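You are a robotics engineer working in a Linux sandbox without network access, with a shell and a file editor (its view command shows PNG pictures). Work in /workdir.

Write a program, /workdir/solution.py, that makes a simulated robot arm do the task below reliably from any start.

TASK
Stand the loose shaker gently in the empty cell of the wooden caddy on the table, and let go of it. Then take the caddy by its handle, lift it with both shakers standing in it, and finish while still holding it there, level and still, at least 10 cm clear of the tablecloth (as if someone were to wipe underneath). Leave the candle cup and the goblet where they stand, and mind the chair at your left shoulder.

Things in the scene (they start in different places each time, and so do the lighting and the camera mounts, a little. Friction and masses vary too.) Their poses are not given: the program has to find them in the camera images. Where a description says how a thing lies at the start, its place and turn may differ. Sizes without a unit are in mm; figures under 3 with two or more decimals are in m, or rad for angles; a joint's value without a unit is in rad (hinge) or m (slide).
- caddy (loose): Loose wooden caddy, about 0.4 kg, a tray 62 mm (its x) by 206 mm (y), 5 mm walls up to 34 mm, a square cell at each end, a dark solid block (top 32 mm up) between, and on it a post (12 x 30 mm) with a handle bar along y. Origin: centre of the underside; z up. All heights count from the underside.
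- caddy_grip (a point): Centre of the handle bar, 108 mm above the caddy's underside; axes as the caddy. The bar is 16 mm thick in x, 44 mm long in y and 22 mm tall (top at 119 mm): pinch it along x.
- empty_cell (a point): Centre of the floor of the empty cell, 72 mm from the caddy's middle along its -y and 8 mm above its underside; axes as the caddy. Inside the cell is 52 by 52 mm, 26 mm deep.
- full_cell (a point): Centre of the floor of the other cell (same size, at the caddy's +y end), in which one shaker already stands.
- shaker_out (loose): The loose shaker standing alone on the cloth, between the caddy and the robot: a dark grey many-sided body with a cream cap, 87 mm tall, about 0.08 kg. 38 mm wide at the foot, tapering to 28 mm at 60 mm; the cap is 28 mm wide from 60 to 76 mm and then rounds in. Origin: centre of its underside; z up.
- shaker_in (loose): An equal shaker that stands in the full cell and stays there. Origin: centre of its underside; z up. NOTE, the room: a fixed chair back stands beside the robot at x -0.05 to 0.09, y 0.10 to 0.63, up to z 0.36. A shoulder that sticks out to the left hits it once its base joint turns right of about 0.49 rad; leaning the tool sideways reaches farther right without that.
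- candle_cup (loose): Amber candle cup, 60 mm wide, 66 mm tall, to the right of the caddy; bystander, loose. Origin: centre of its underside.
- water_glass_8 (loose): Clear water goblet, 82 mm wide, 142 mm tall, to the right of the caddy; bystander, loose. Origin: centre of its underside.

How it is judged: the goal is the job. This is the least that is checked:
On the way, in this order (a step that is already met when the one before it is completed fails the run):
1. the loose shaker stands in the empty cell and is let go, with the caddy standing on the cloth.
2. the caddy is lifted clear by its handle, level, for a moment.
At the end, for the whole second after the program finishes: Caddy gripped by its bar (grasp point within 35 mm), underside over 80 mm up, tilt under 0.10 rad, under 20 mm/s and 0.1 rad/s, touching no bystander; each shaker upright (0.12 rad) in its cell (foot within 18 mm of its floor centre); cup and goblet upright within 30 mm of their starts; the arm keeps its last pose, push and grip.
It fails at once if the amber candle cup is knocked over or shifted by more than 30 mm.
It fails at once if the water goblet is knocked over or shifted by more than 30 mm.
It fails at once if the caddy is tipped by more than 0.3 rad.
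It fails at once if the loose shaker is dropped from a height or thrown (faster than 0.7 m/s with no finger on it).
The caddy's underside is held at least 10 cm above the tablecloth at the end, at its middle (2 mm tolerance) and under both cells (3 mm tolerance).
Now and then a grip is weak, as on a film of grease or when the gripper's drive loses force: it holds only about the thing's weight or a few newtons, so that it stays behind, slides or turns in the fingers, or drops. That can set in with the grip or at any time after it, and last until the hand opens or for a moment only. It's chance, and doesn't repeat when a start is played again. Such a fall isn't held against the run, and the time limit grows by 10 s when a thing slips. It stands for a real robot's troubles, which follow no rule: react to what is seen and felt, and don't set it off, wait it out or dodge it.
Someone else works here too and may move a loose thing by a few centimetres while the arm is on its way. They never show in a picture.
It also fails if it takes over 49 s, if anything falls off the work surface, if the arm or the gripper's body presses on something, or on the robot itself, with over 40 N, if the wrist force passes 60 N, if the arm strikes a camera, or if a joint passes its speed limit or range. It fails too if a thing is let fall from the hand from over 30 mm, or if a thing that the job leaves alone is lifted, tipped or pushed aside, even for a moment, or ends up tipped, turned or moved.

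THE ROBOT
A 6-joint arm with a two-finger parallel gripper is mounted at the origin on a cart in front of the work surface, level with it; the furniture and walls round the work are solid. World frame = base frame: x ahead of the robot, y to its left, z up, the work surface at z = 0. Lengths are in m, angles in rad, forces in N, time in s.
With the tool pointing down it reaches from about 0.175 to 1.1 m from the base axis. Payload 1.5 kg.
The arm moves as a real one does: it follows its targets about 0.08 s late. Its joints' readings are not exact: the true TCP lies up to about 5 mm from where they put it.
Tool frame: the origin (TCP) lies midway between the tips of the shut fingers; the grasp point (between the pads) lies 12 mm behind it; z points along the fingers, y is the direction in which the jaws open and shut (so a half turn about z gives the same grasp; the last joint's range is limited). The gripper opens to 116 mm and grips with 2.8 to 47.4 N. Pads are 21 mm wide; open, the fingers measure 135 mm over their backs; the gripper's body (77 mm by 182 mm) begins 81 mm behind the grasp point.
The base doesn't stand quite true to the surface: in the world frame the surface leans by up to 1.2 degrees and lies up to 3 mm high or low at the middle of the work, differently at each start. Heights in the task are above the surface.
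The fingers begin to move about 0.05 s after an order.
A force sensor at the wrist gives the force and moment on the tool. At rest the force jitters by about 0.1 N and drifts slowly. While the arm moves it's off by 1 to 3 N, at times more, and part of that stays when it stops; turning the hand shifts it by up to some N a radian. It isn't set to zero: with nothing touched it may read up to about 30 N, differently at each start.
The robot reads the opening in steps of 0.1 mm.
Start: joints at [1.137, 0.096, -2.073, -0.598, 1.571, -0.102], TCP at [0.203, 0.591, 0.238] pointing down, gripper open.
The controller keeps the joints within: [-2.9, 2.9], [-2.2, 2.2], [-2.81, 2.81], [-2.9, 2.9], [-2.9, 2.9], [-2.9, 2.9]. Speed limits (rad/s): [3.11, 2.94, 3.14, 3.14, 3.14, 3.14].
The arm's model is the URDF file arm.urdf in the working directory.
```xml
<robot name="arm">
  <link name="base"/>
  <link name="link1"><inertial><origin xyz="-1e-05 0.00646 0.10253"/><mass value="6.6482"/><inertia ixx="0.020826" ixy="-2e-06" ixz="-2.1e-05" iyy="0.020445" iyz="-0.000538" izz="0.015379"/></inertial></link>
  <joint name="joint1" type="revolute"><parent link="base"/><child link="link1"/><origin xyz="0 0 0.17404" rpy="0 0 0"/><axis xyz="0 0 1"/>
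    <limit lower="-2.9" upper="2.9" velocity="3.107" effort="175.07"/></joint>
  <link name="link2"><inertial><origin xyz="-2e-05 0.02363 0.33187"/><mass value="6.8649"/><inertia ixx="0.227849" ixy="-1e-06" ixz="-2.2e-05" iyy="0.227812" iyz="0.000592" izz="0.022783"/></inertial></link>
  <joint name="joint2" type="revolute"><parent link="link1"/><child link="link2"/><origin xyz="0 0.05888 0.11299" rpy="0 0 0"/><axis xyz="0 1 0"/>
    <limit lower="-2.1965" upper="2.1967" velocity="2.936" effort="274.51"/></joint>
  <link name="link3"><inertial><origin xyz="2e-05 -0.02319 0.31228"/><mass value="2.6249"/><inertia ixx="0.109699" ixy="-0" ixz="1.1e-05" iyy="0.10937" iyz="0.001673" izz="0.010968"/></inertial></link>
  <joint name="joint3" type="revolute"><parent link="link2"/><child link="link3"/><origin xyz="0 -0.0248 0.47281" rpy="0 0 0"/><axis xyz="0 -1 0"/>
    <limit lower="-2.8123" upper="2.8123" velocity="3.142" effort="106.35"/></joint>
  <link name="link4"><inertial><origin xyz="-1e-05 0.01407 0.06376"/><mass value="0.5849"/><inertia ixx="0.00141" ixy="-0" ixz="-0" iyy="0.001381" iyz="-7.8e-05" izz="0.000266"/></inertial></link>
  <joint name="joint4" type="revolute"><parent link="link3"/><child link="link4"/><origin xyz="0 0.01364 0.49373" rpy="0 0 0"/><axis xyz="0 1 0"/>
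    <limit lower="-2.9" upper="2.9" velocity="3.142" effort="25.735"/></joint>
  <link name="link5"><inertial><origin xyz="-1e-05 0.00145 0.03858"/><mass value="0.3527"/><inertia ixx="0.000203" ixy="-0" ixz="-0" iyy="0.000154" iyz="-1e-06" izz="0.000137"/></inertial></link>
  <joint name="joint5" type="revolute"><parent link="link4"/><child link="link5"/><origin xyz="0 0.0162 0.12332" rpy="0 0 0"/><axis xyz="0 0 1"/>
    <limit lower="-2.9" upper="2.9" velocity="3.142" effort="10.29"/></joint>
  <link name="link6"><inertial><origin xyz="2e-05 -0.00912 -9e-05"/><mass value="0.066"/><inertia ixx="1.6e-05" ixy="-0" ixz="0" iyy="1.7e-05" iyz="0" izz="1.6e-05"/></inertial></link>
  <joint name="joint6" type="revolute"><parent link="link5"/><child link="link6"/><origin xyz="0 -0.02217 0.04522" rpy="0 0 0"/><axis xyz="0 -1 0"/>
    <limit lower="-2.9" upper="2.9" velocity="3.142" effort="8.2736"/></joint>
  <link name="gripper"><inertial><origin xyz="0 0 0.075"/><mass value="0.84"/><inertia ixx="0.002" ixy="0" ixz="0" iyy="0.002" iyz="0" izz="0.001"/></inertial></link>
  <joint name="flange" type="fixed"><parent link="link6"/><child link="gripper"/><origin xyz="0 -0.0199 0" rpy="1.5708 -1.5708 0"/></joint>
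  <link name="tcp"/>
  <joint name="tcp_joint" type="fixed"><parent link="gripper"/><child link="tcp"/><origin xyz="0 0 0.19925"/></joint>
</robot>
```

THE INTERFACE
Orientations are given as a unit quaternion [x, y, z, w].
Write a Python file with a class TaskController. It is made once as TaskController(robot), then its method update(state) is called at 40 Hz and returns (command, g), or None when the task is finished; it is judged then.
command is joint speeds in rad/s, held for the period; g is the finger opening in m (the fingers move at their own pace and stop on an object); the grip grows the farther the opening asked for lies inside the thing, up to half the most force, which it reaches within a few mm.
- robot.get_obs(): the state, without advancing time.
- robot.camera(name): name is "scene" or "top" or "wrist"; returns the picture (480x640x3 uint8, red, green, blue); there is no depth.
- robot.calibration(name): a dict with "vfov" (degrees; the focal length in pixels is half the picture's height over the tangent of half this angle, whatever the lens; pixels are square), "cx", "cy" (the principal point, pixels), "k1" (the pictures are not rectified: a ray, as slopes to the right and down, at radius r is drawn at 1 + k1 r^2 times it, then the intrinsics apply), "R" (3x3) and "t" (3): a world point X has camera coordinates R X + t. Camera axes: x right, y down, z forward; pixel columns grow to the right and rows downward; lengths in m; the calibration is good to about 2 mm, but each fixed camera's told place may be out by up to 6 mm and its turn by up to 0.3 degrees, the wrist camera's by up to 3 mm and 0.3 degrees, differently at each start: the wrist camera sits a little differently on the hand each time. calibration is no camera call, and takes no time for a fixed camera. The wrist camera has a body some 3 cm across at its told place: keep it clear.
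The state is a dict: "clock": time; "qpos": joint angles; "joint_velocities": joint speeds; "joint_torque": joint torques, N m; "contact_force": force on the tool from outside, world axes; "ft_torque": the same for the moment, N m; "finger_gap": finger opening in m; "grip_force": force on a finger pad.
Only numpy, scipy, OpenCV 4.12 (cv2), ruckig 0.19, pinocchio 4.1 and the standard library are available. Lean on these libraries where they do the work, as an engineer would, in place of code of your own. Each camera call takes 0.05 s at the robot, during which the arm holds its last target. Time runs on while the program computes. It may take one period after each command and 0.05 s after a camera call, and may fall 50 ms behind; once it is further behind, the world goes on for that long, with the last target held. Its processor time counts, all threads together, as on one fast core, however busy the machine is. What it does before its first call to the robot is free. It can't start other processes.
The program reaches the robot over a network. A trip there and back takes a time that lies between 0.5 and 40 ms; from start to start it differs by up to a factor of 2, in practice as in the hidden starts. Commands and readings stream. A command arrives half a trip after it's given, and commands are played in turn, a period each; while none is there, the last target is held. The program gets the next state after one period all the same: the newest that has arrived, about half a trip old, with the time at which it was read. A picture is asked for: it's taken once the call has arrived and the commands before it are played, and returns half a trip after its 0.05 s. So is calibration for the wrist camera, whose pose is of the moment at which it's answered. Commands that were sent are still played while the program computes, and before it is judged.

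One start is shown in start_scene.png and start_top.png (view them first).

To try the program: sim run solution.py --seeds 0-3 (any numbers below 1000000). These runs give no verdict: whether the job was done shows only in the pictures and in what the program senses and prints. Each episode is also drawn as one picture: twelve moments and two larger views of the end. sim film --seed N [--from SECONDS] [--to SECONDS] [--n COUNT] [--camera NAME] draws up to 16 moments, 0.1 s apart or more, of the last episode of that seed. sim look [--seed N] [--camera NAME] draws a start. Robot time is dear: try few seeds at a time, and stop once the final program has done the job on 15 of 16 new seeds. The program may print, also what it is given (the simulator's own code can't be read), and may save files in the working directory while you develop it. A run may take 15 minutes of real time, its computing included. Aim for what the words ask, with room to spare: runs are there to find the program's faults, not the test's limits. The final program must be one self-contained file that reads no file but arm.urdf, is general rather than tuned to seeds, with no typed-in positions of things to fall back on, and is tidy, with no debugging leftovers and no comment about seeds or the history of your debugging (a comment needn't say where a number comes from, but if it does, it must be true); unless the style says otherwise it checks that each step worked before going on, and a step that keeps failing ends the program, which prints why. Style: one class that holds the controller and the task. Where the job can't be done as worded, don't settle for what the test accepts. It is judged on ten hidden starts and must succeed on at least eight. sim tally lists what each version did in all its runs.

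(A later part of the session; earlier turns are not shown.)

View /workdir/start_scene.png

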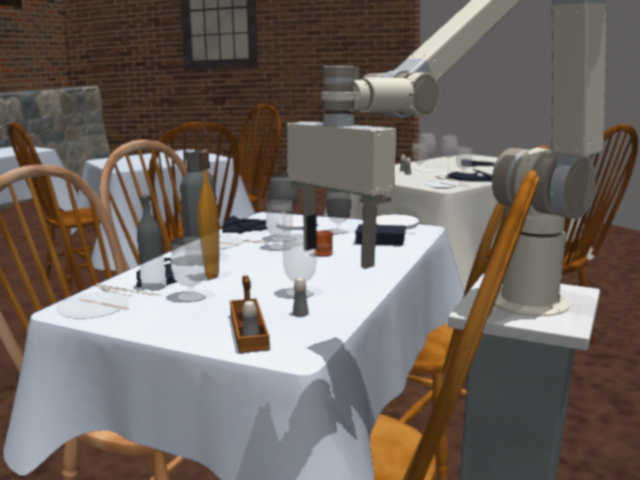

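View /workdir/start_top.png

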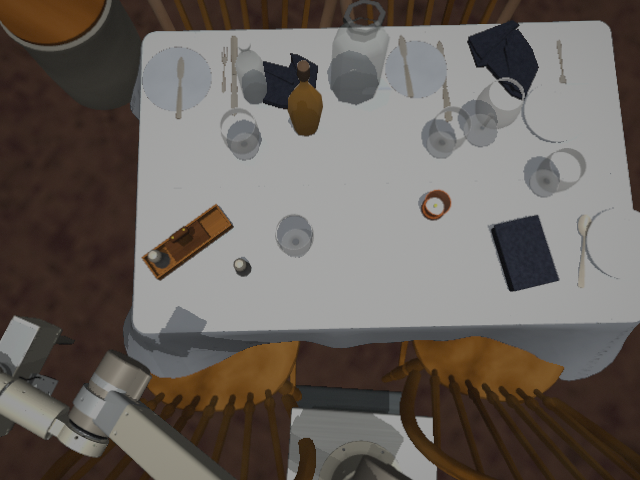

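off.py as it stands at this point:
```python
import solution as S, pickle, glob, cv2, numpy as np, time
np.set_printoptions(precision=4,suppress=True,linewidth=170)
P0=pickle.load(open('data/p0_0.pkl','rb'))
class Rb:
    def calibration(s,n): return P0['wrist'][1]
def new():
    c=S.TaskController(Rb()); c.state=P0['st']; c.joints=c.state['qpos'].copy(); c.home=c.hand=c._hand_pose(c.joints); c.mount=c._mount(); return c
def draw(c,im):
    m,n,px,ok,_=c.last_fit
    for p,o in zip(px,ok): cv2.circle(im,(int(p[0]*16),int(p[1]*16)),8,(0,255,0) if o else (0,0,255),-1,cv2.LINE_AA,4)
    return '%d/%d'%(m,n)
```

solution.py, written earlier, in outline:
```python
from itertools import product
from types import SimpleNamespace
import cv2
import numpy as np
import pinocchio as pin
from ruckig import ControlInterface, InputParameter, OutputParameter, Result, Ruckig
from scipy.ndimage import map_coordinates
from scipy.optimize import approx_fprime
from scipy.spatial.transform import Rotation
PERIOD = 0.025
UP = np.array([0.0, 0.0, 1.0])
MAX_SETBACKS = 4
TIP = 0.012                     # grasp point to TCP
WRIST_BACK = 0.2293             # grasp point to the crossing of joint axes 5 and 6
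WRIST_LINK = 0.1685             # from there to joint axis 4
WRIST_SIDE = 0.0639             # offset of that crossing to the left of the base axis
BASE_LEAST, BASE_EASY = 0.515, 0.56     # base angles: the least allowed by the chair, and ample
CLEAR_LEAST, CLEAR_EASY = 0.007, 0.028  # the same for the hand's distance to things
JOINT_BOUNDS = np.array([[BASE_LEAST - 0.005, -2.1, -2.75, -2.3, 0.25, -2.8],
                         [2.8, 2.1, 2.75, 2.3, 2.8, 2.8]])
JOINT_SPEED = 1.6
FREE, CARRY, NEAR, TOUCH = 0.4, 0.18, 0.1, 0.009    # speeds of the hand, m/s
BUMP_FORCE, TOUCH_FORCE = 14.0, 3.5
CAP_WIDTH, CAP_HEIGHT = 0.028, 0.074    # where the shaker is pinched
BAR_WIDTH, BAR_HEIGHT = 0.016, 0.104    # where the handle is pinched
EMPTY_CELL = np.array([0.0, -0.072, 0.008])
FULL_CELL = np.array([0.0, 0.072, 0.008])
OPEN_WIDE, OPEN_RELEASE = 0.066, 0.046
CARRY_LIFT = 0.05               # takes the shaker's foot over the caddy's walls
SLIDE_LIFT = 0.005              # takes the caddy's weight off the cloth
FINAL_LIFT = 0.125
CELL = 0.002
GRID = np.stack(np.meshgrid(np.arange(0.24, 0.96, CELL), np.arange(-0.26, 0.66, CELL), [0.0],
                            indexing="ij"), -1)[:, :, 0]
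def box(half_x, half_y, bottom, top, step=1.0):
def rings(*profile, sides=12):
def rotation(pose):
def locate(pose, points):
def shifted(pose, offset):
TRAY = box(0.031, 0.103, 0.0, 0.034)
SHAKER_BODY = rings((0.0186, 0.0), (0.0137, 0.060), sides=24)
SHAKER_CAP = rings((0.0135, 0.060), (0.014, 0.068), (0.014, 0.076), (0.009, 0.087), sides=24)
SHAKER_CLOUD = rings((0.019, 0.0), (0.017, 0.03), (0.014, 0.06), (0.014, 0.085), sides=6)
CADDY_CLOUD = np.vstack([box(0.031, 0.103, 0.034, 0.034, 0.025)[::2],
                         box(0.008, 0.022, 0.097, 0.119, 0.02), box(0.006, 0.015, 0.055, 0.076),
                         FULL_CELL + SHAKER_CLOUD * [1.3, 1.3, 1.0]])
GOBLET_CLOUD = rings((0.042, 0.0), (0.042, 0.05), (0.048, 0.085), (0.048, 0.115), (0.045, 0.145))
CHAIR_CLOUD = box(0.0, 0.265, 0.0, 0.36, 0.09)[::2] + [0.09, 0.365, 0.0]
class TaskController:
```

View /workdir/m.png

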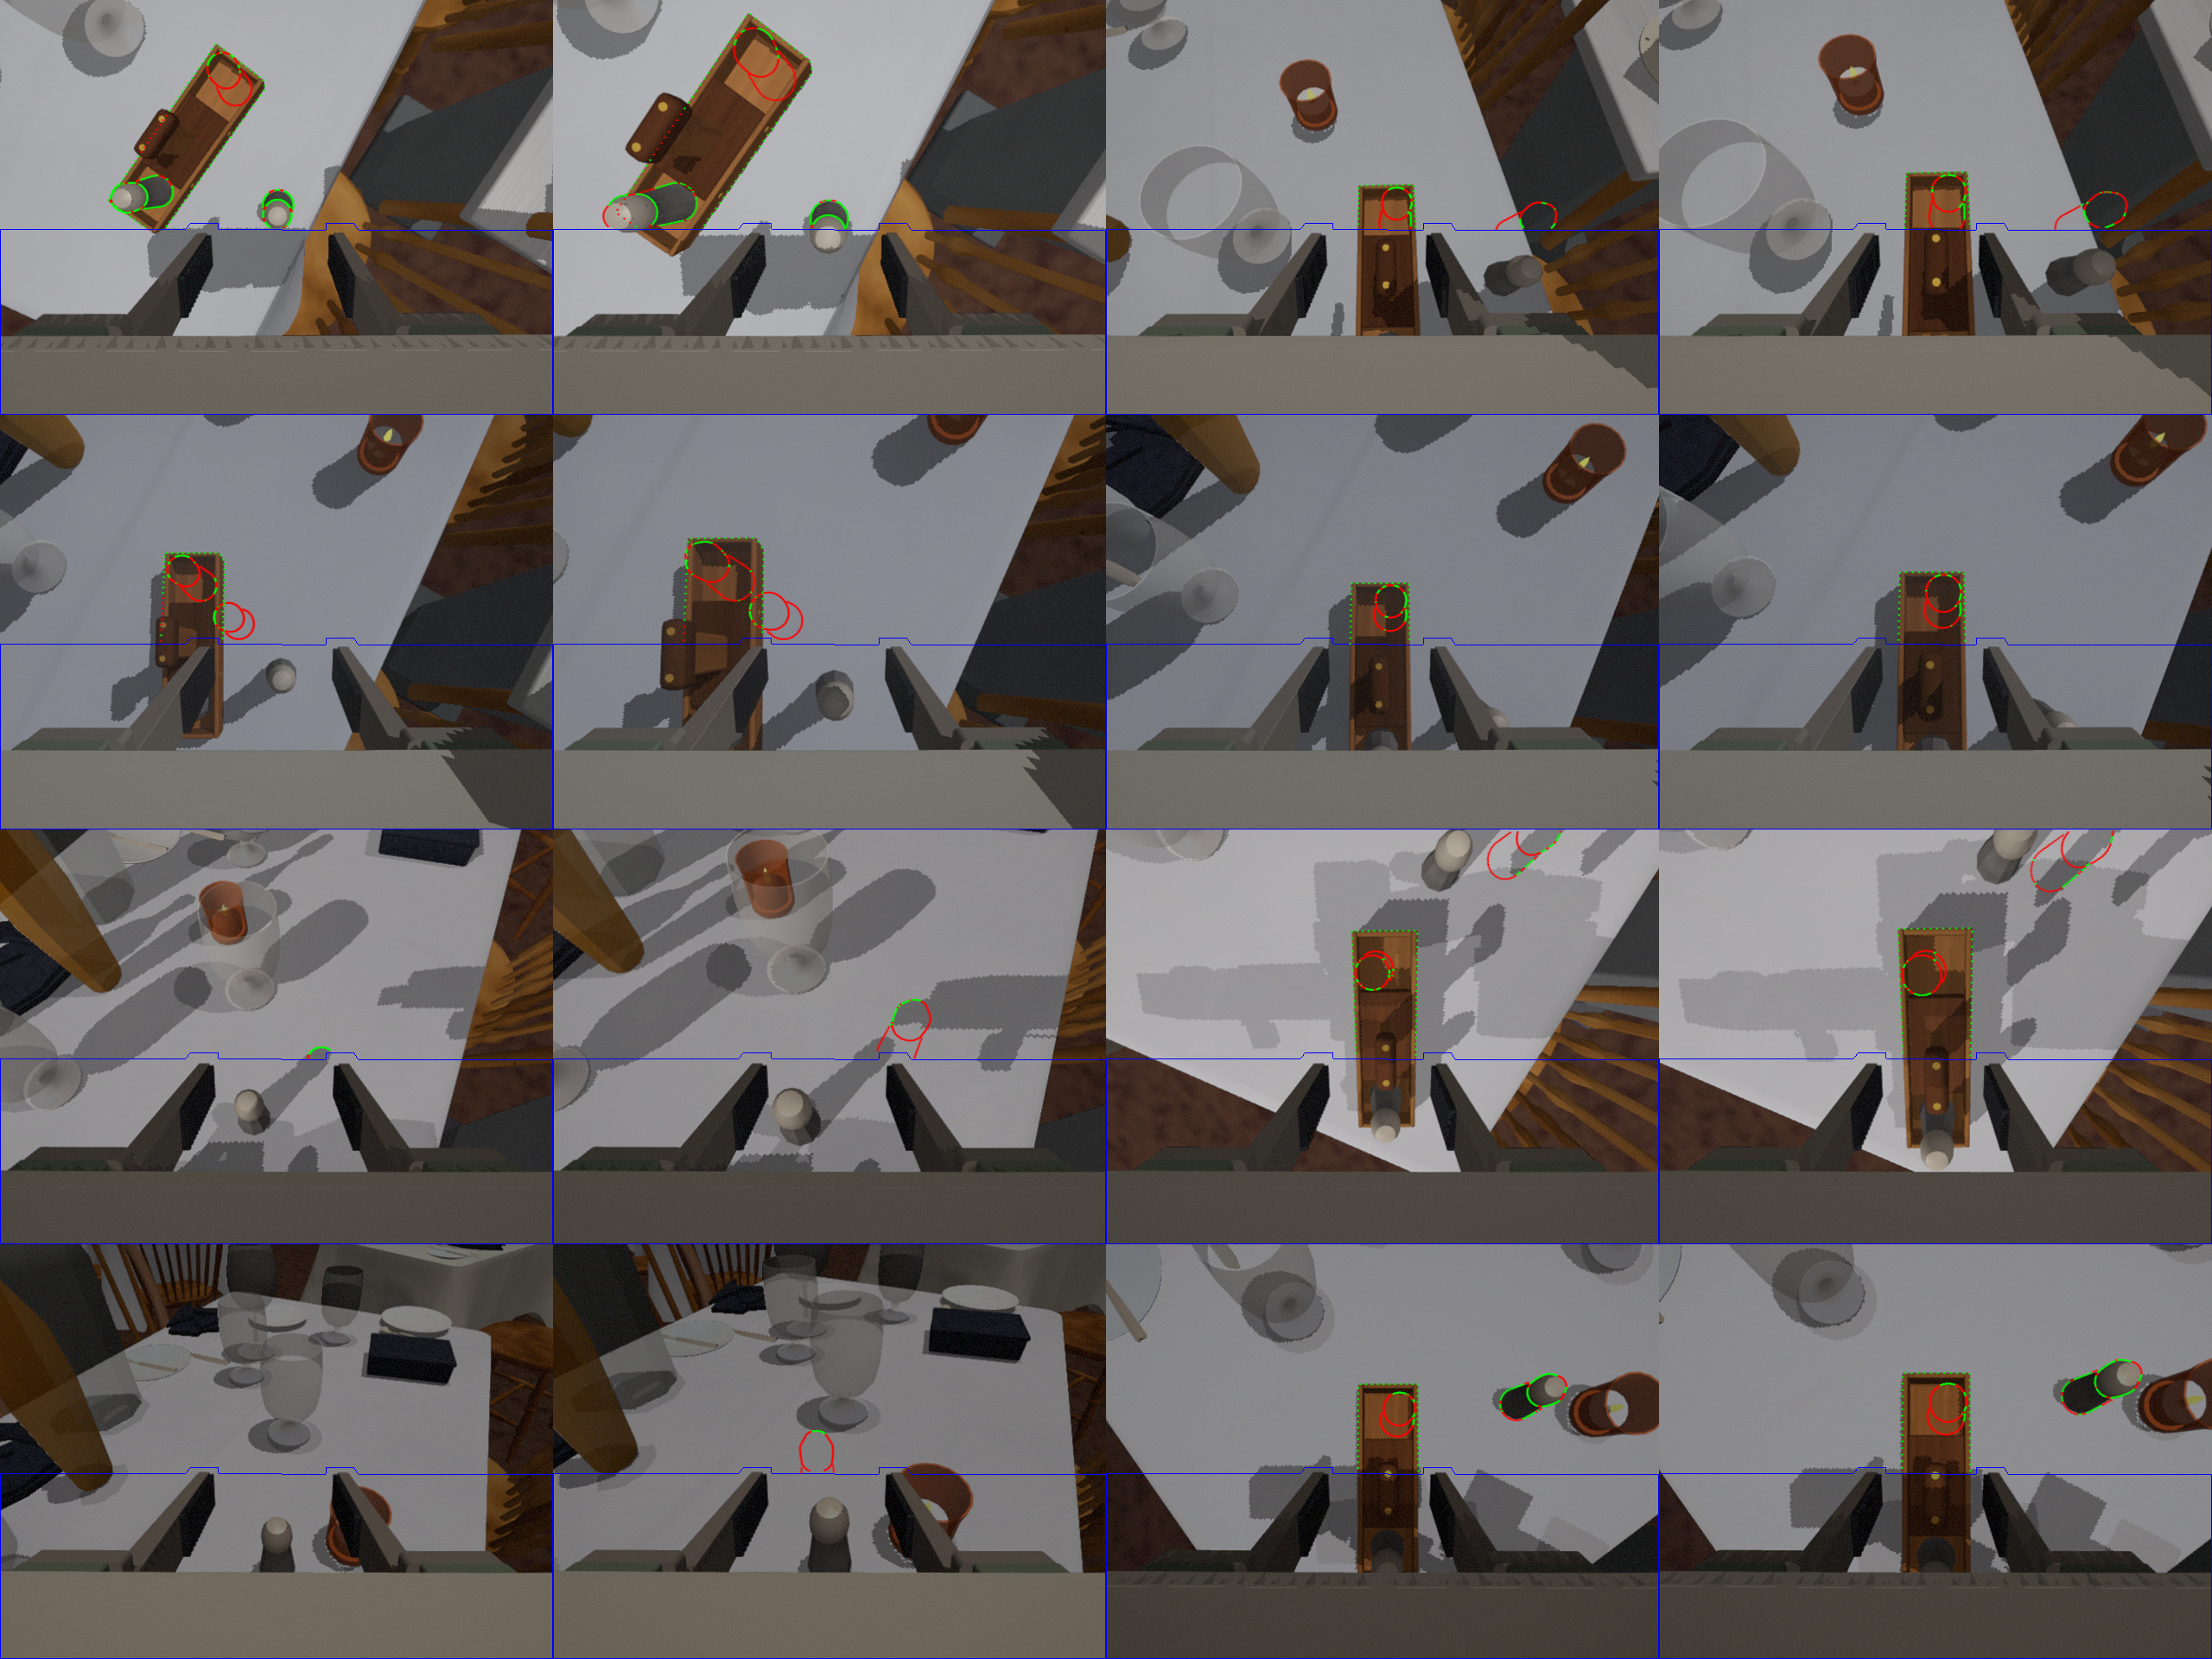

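```bash
cd /workdir; cat > t2.py <<'E'
from off import *
c=new(); outs=[]
def wire(im,v,centre,half,s,o,col):
    P=S.box(half[0],half[1],-half[2],half[2])+centre
    px=(c._project(v,P@c._axes(c.hand).T+c.hand[:3])+.5-o)*s
    for i in range(8):
        for j in range(i):
            if bin(i^j).count('1')==1: cv2.line(im,tuple(px[i].astype(int)),tuple(px[j].astype(int)),col,1,cv2.LINE_AA)
for k in range(3):
    d=pickle.load(open(f'data/p0_{k}.pkl','rb')); col=[]
    for cam in ('scene','top'):
        v=c._view(*d[cam]); m=c._project(v,c.hand[:3]+[0,0,.12]).astype(int); o=np.clip(m-[110,110],0,[420,260])
        im=cv2.resize(d[cam][0][o[1]:o[1]+220,o[0]:o[0]+220,::-1],None,fx=3.6,fy=3.6,interpolation=cv2.INTER_CUBIC)
        for ce,h in c._hand_boxes(.116):
            for sd in (1,-1): wire(im,v,np.multiply(ce,[1,sd,1]),h,3.6,o,(0,255,0))
        col.append(im)
    outs.append(np.vstack(col))
cv2.imwrite('m.png',np.hstack(outs))
E
python3 t2.py
```

View /workdir/m.png

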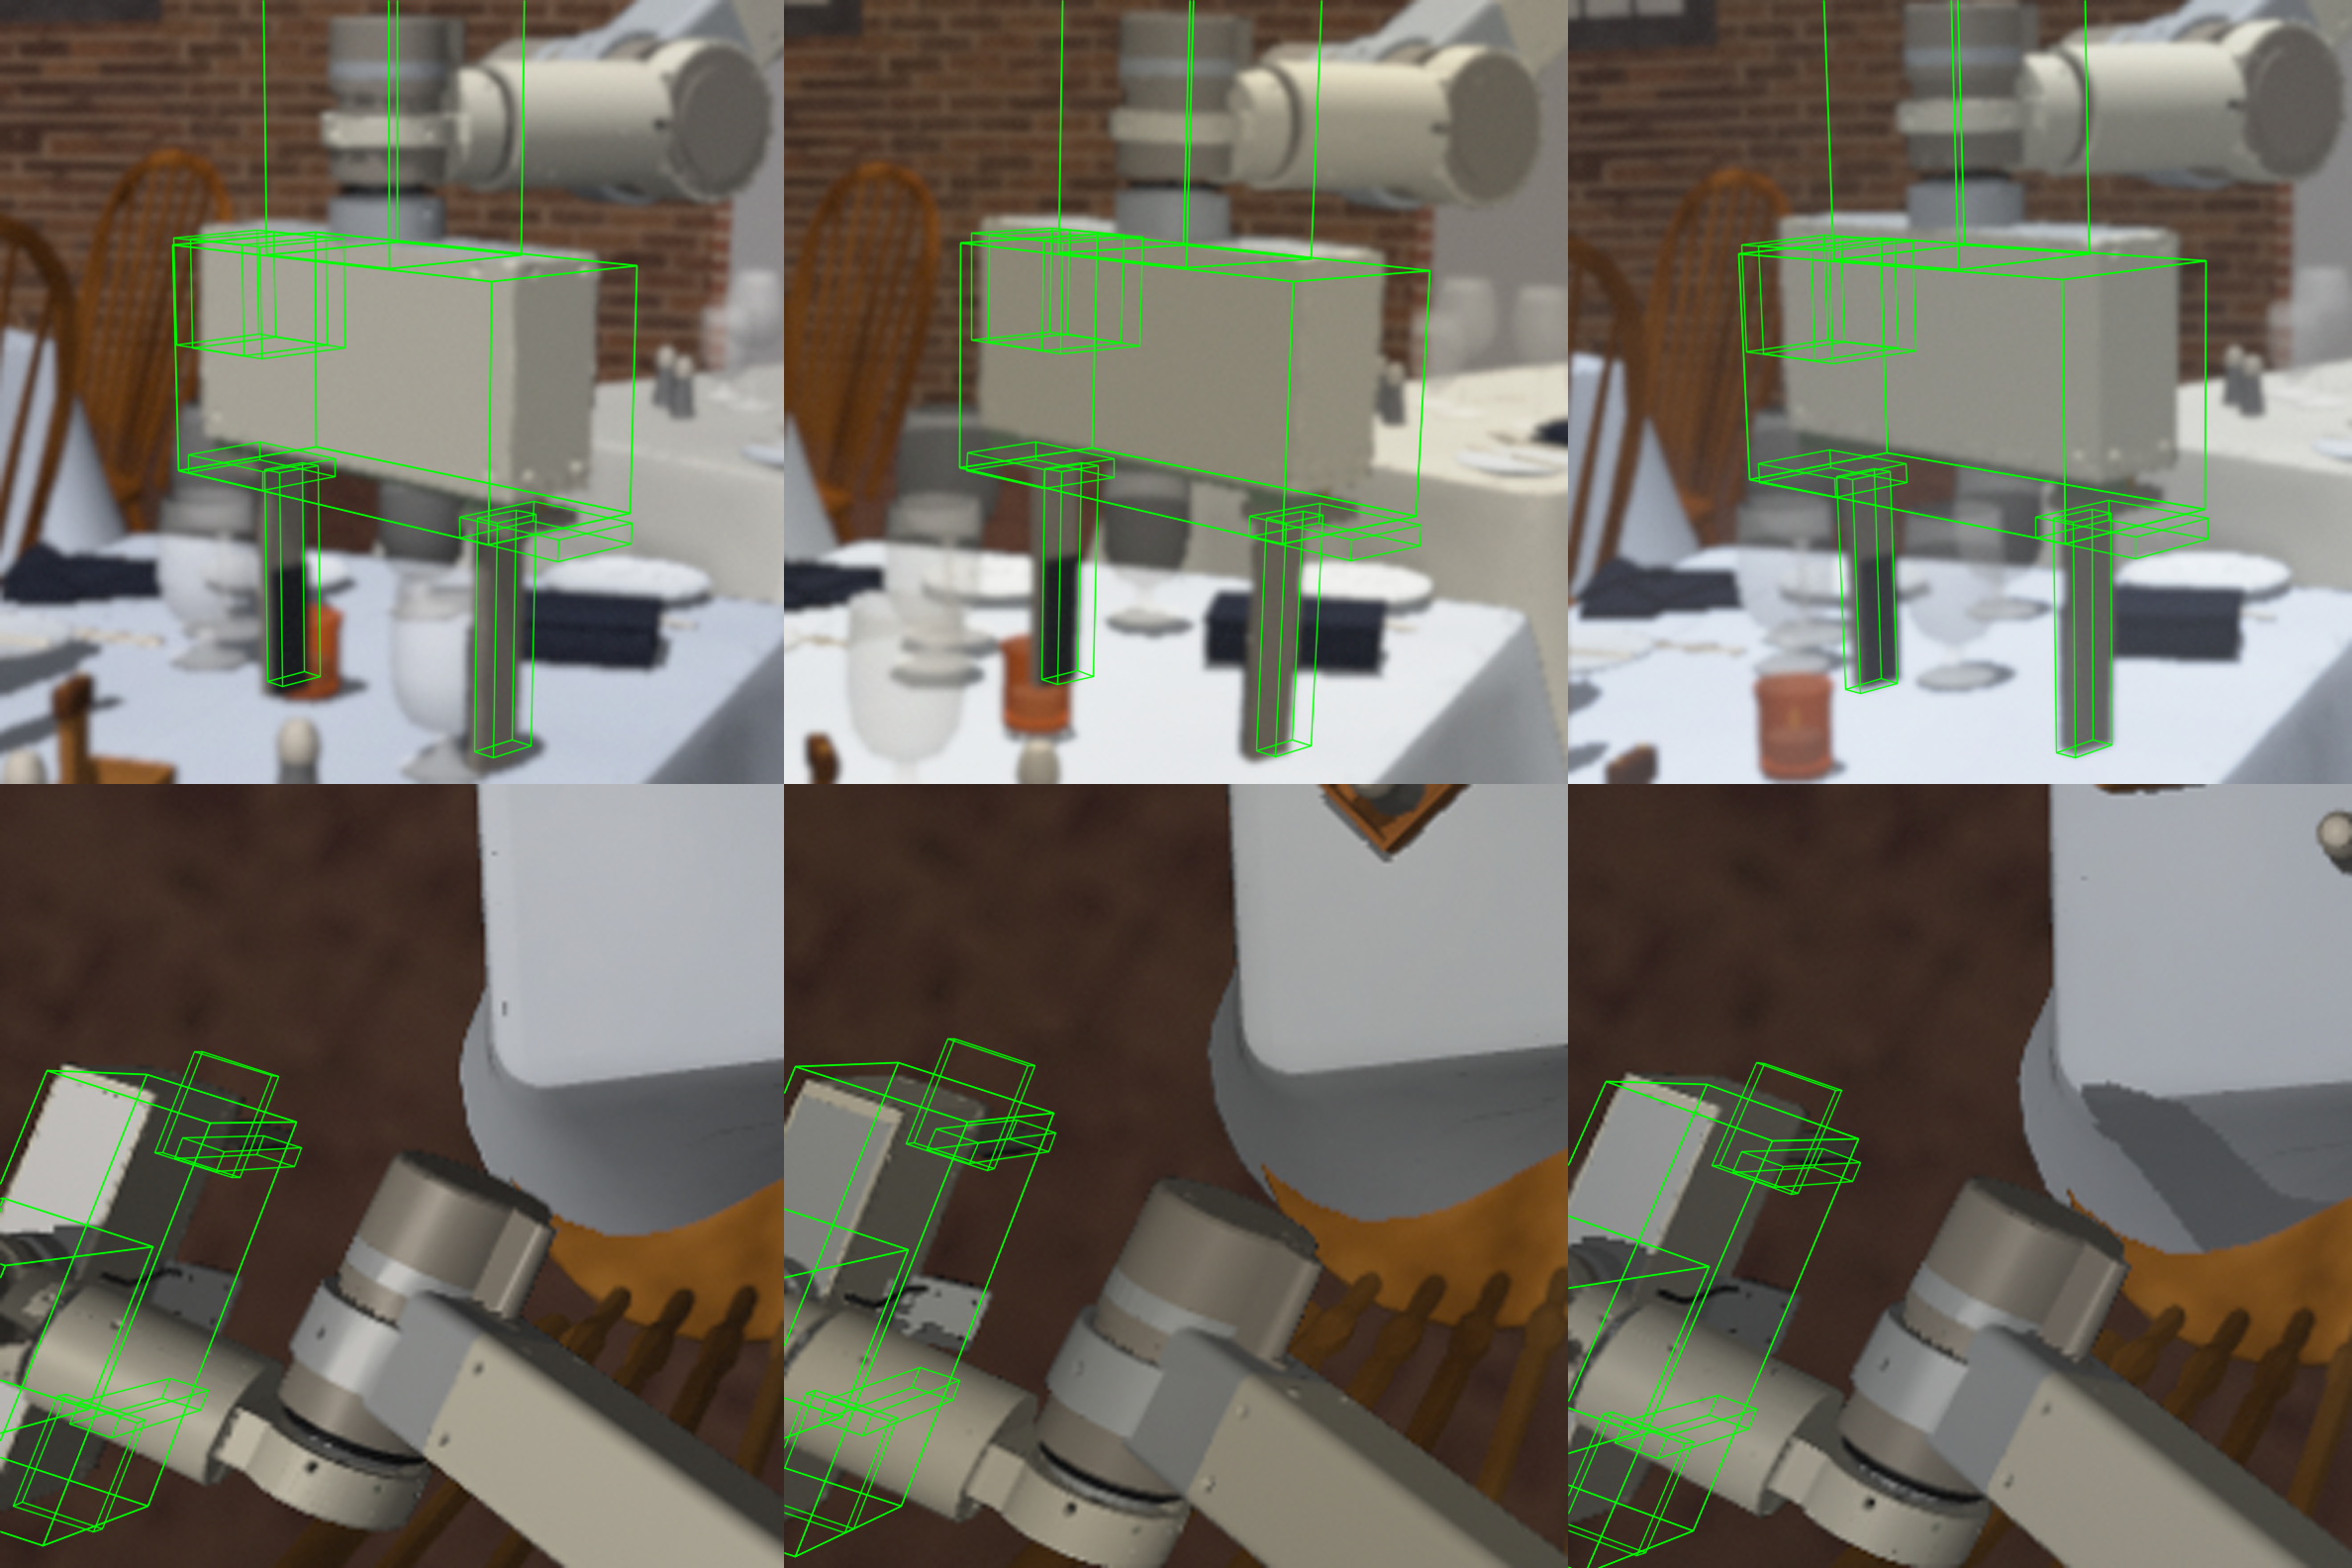

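```bash
cd /workdir; cat > probe2.py <<'E'
import sys; sys.path.insert(0,'/workdir')
import solution as S, numpy as np, pickle
class TaskController(S.TaskController):
    def _run(s):
        s.joints=s.state['qpos'].copy(); s.hand=s._hand_pose(s.joints); out=[]
        for az in (-1.2,-2.0,-0.3):
            yield from s._move(np.array([.33,.62,.33,az,0]),.4,guard=30)
            yield from s._wait(.3)
            out.append((s.hand,s.robot.camera('scene'),s.robot.calibration('scene')))
        pickle.dump(out,open('data/p2.pkl','wb'))
E
sim run probe2.py --seeds 4
cat > t3.py <<'E'
from off import *
c=new(); outs=[]
for h,im,cal in pickle.load(open('data/p2.pkl','rb')):
    v=c._view(im,cal); m=c._project(v,h[:3]+[0,0,.12]).astype(int); o=np.clip(m-[110,110],0,[420,260]); s=3.6
    im=cv2.resize(im[o[1]:o[1]+220,o[0]:o[0]+220,::-1],None,fx=s,fy=s,interpolation=cv2.INTER_CUBIC)
    for x in (-.06,-.04,-.02,0,.02):
        for z in np.arange(-.2,.013,.02):
            p=(c._project(v,np.array([x,0,z])@c._axes(h).T+h[:3])+.5-o)*s
            cv2.circle(im,tuple(p.astype(int)),2,(0,255,0) if x else (0,0,255),-1)
    outs.append(im)
cv2.imwrite('m.png',np.hstack(outs))
E
python3 t3.py
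```

View /workdir/m.png

```text
seed 4: stopped at 2.33 s: the program stopped with an error, or used up its computing time (2.33 s)
  peaks (forces smoothed over 0.04 s; joint_speed as a share of its limit): {'wrist_N': 0.38, 'joint_speed': 0.51}
  printed:
    Traceback (most recent call last):
      File "/workdir/solution.py", line 116, in update
        speeds = next(self.script, None)
      File "/workdir/probe2.py", line 7, in _run
        yield from s._move(np.array([.33,.62,.33,az,0]),.4,guard=30)
      File "/workdir/solution.py", line 624, in _move
        raise RuntimeError("a move would take a joint too near the chair or its limit")
    RuntimeError: a move would take a joint too near the chair or its limit
seed 4 drawn, picture: /workdir/pics/film_8_4.png
1 run
Traceback (most recent call last):
  File "/workdir/t3.py", line 3, in <module>
    for h,im,cal in pickle.load(open('data/p2.pkl','rb')):
                                ~~~~^^^^^^^^^^^^^^^^^^^^
FileNotFoundError: [Errno 2] No such file or directory: 'data/p2.pkl'
```

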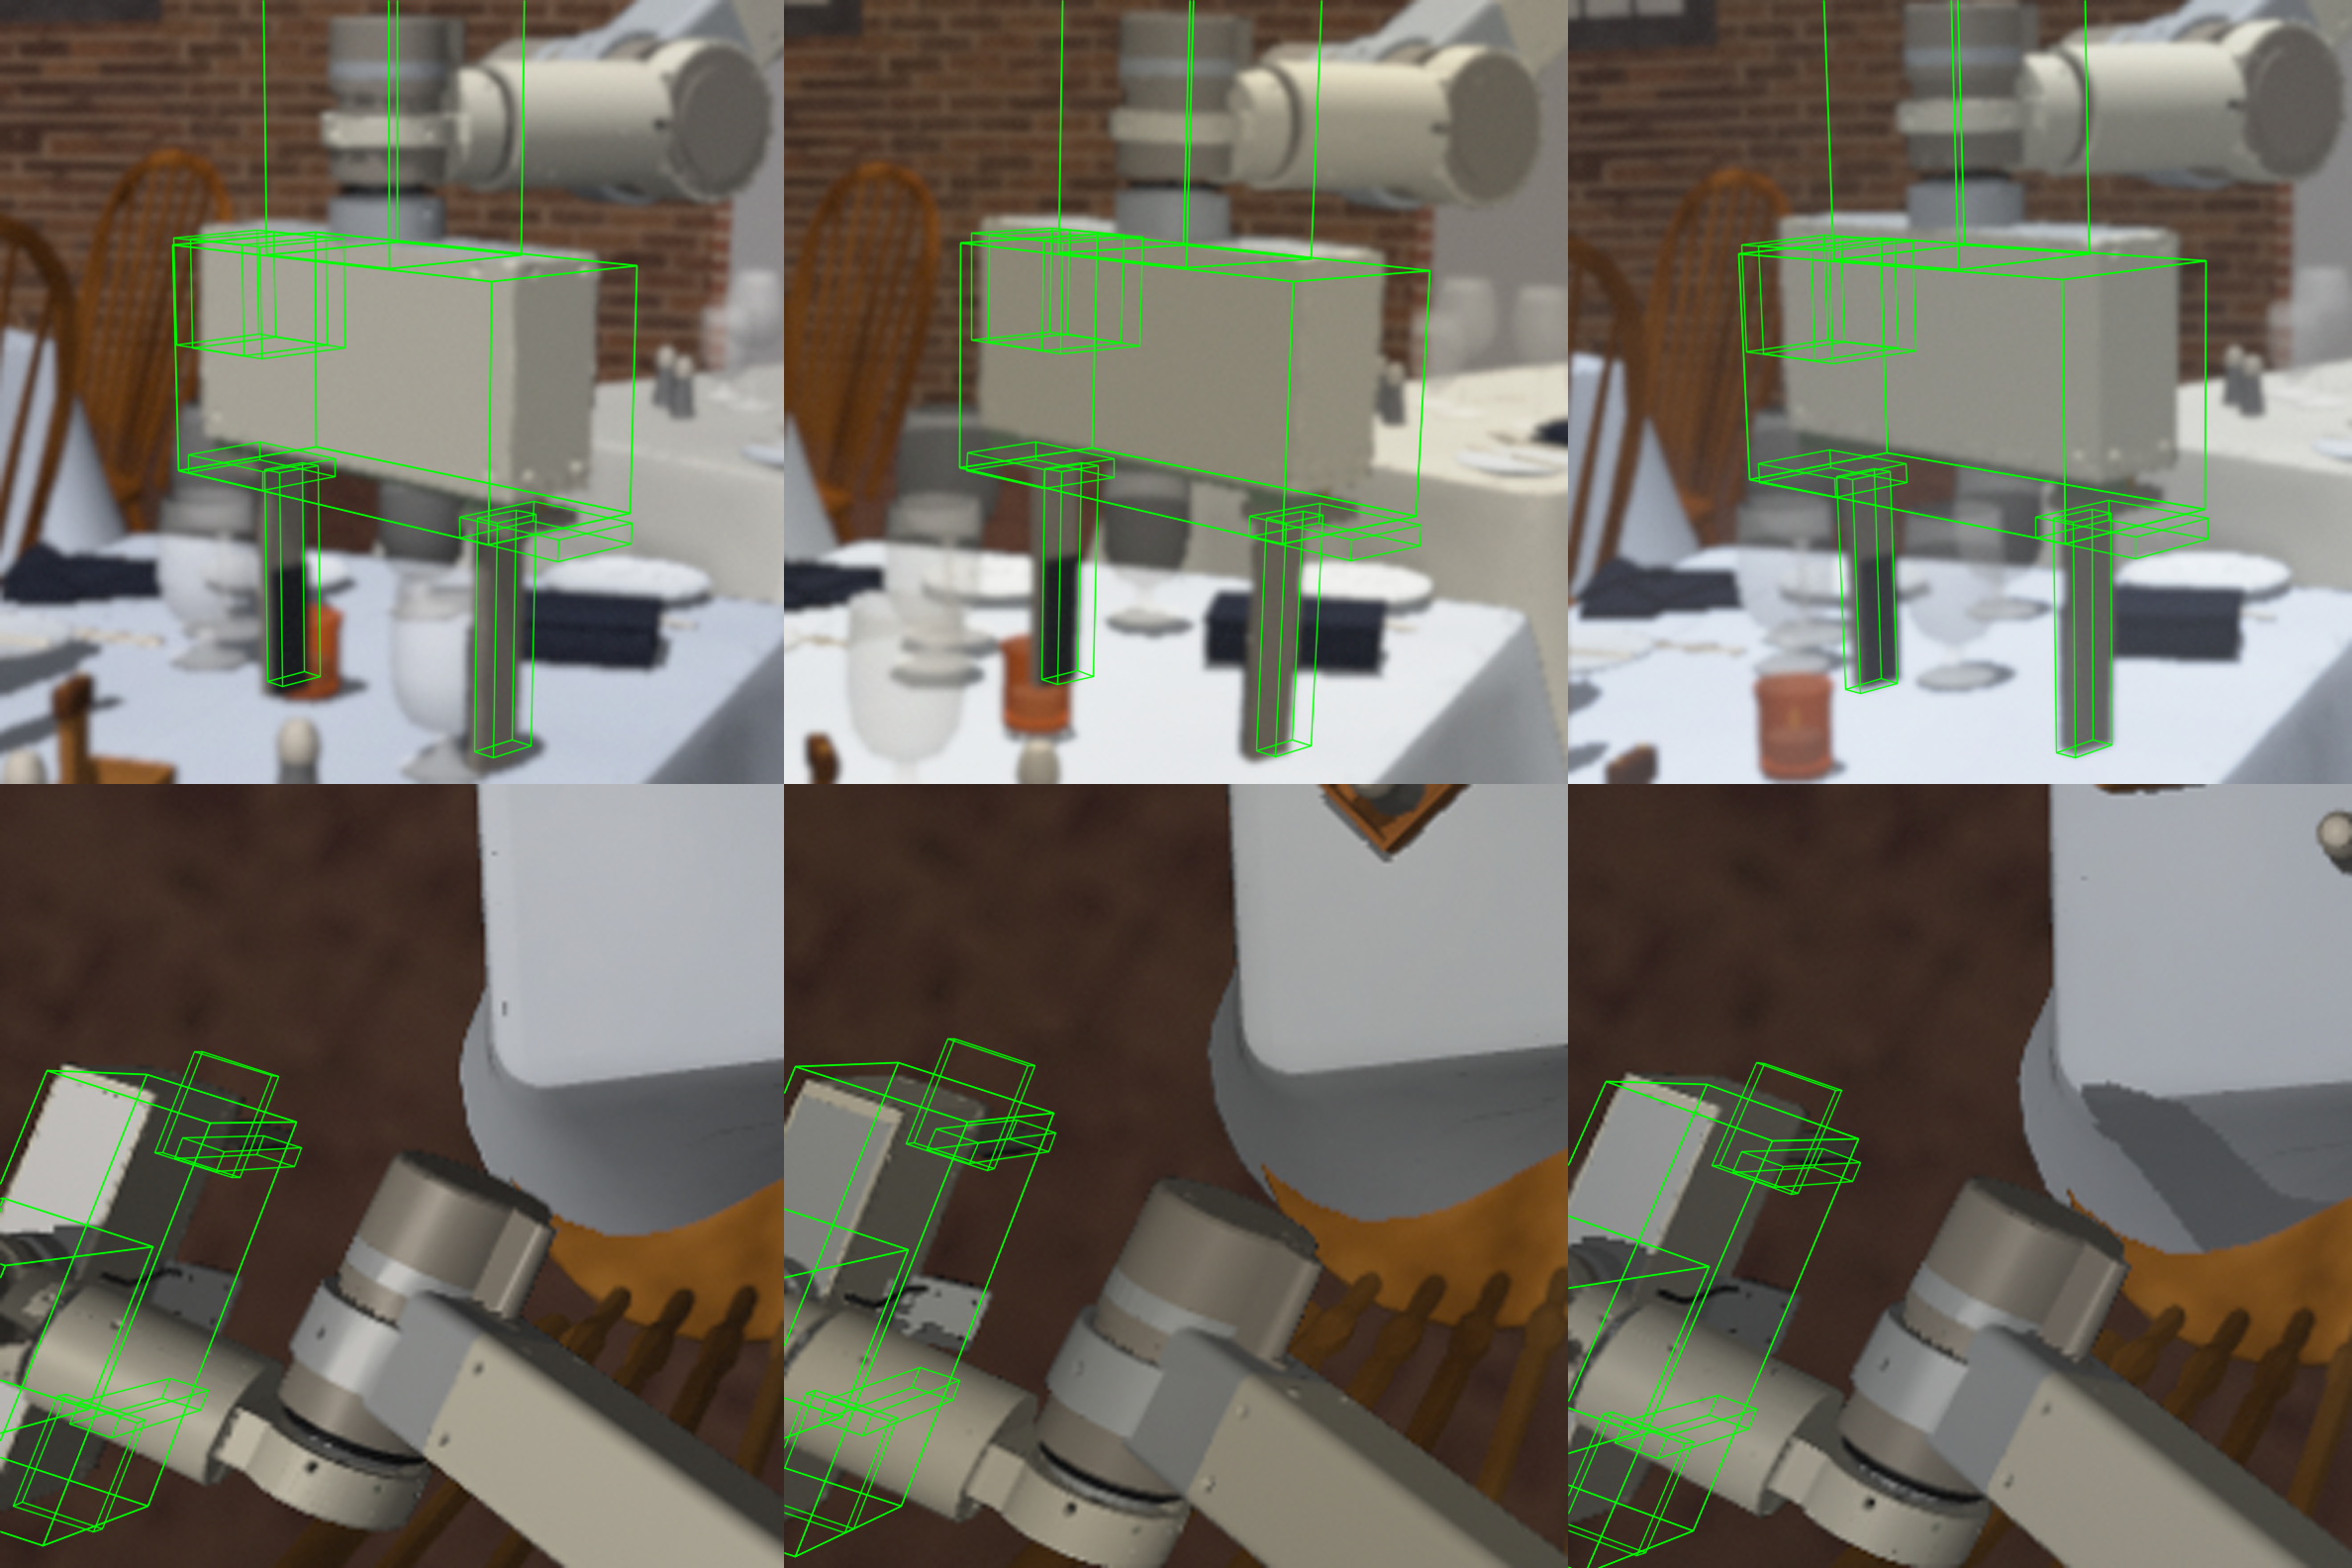

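```bash
cd /workdir; sed -i 's/(-1.2,-2.0,-0.3)/(0.6,-0.2,-1.0)/' probe2.py; sim run probe2.py --seeds 4; python3 t3.py; wc solution.py
```

View /workdir/m.png

```text
seed 4: ran (5.43 s)
  peaks (forces smoothed over 0.04 s; joint_speed as a share of its limit): {'wrist_N': 1.03, 'joint_speed': 0.48}
seed 4 drawn, picture: /workdir/pics/film_9_4.png
1 run
  898  5278 46982 solution.py
```

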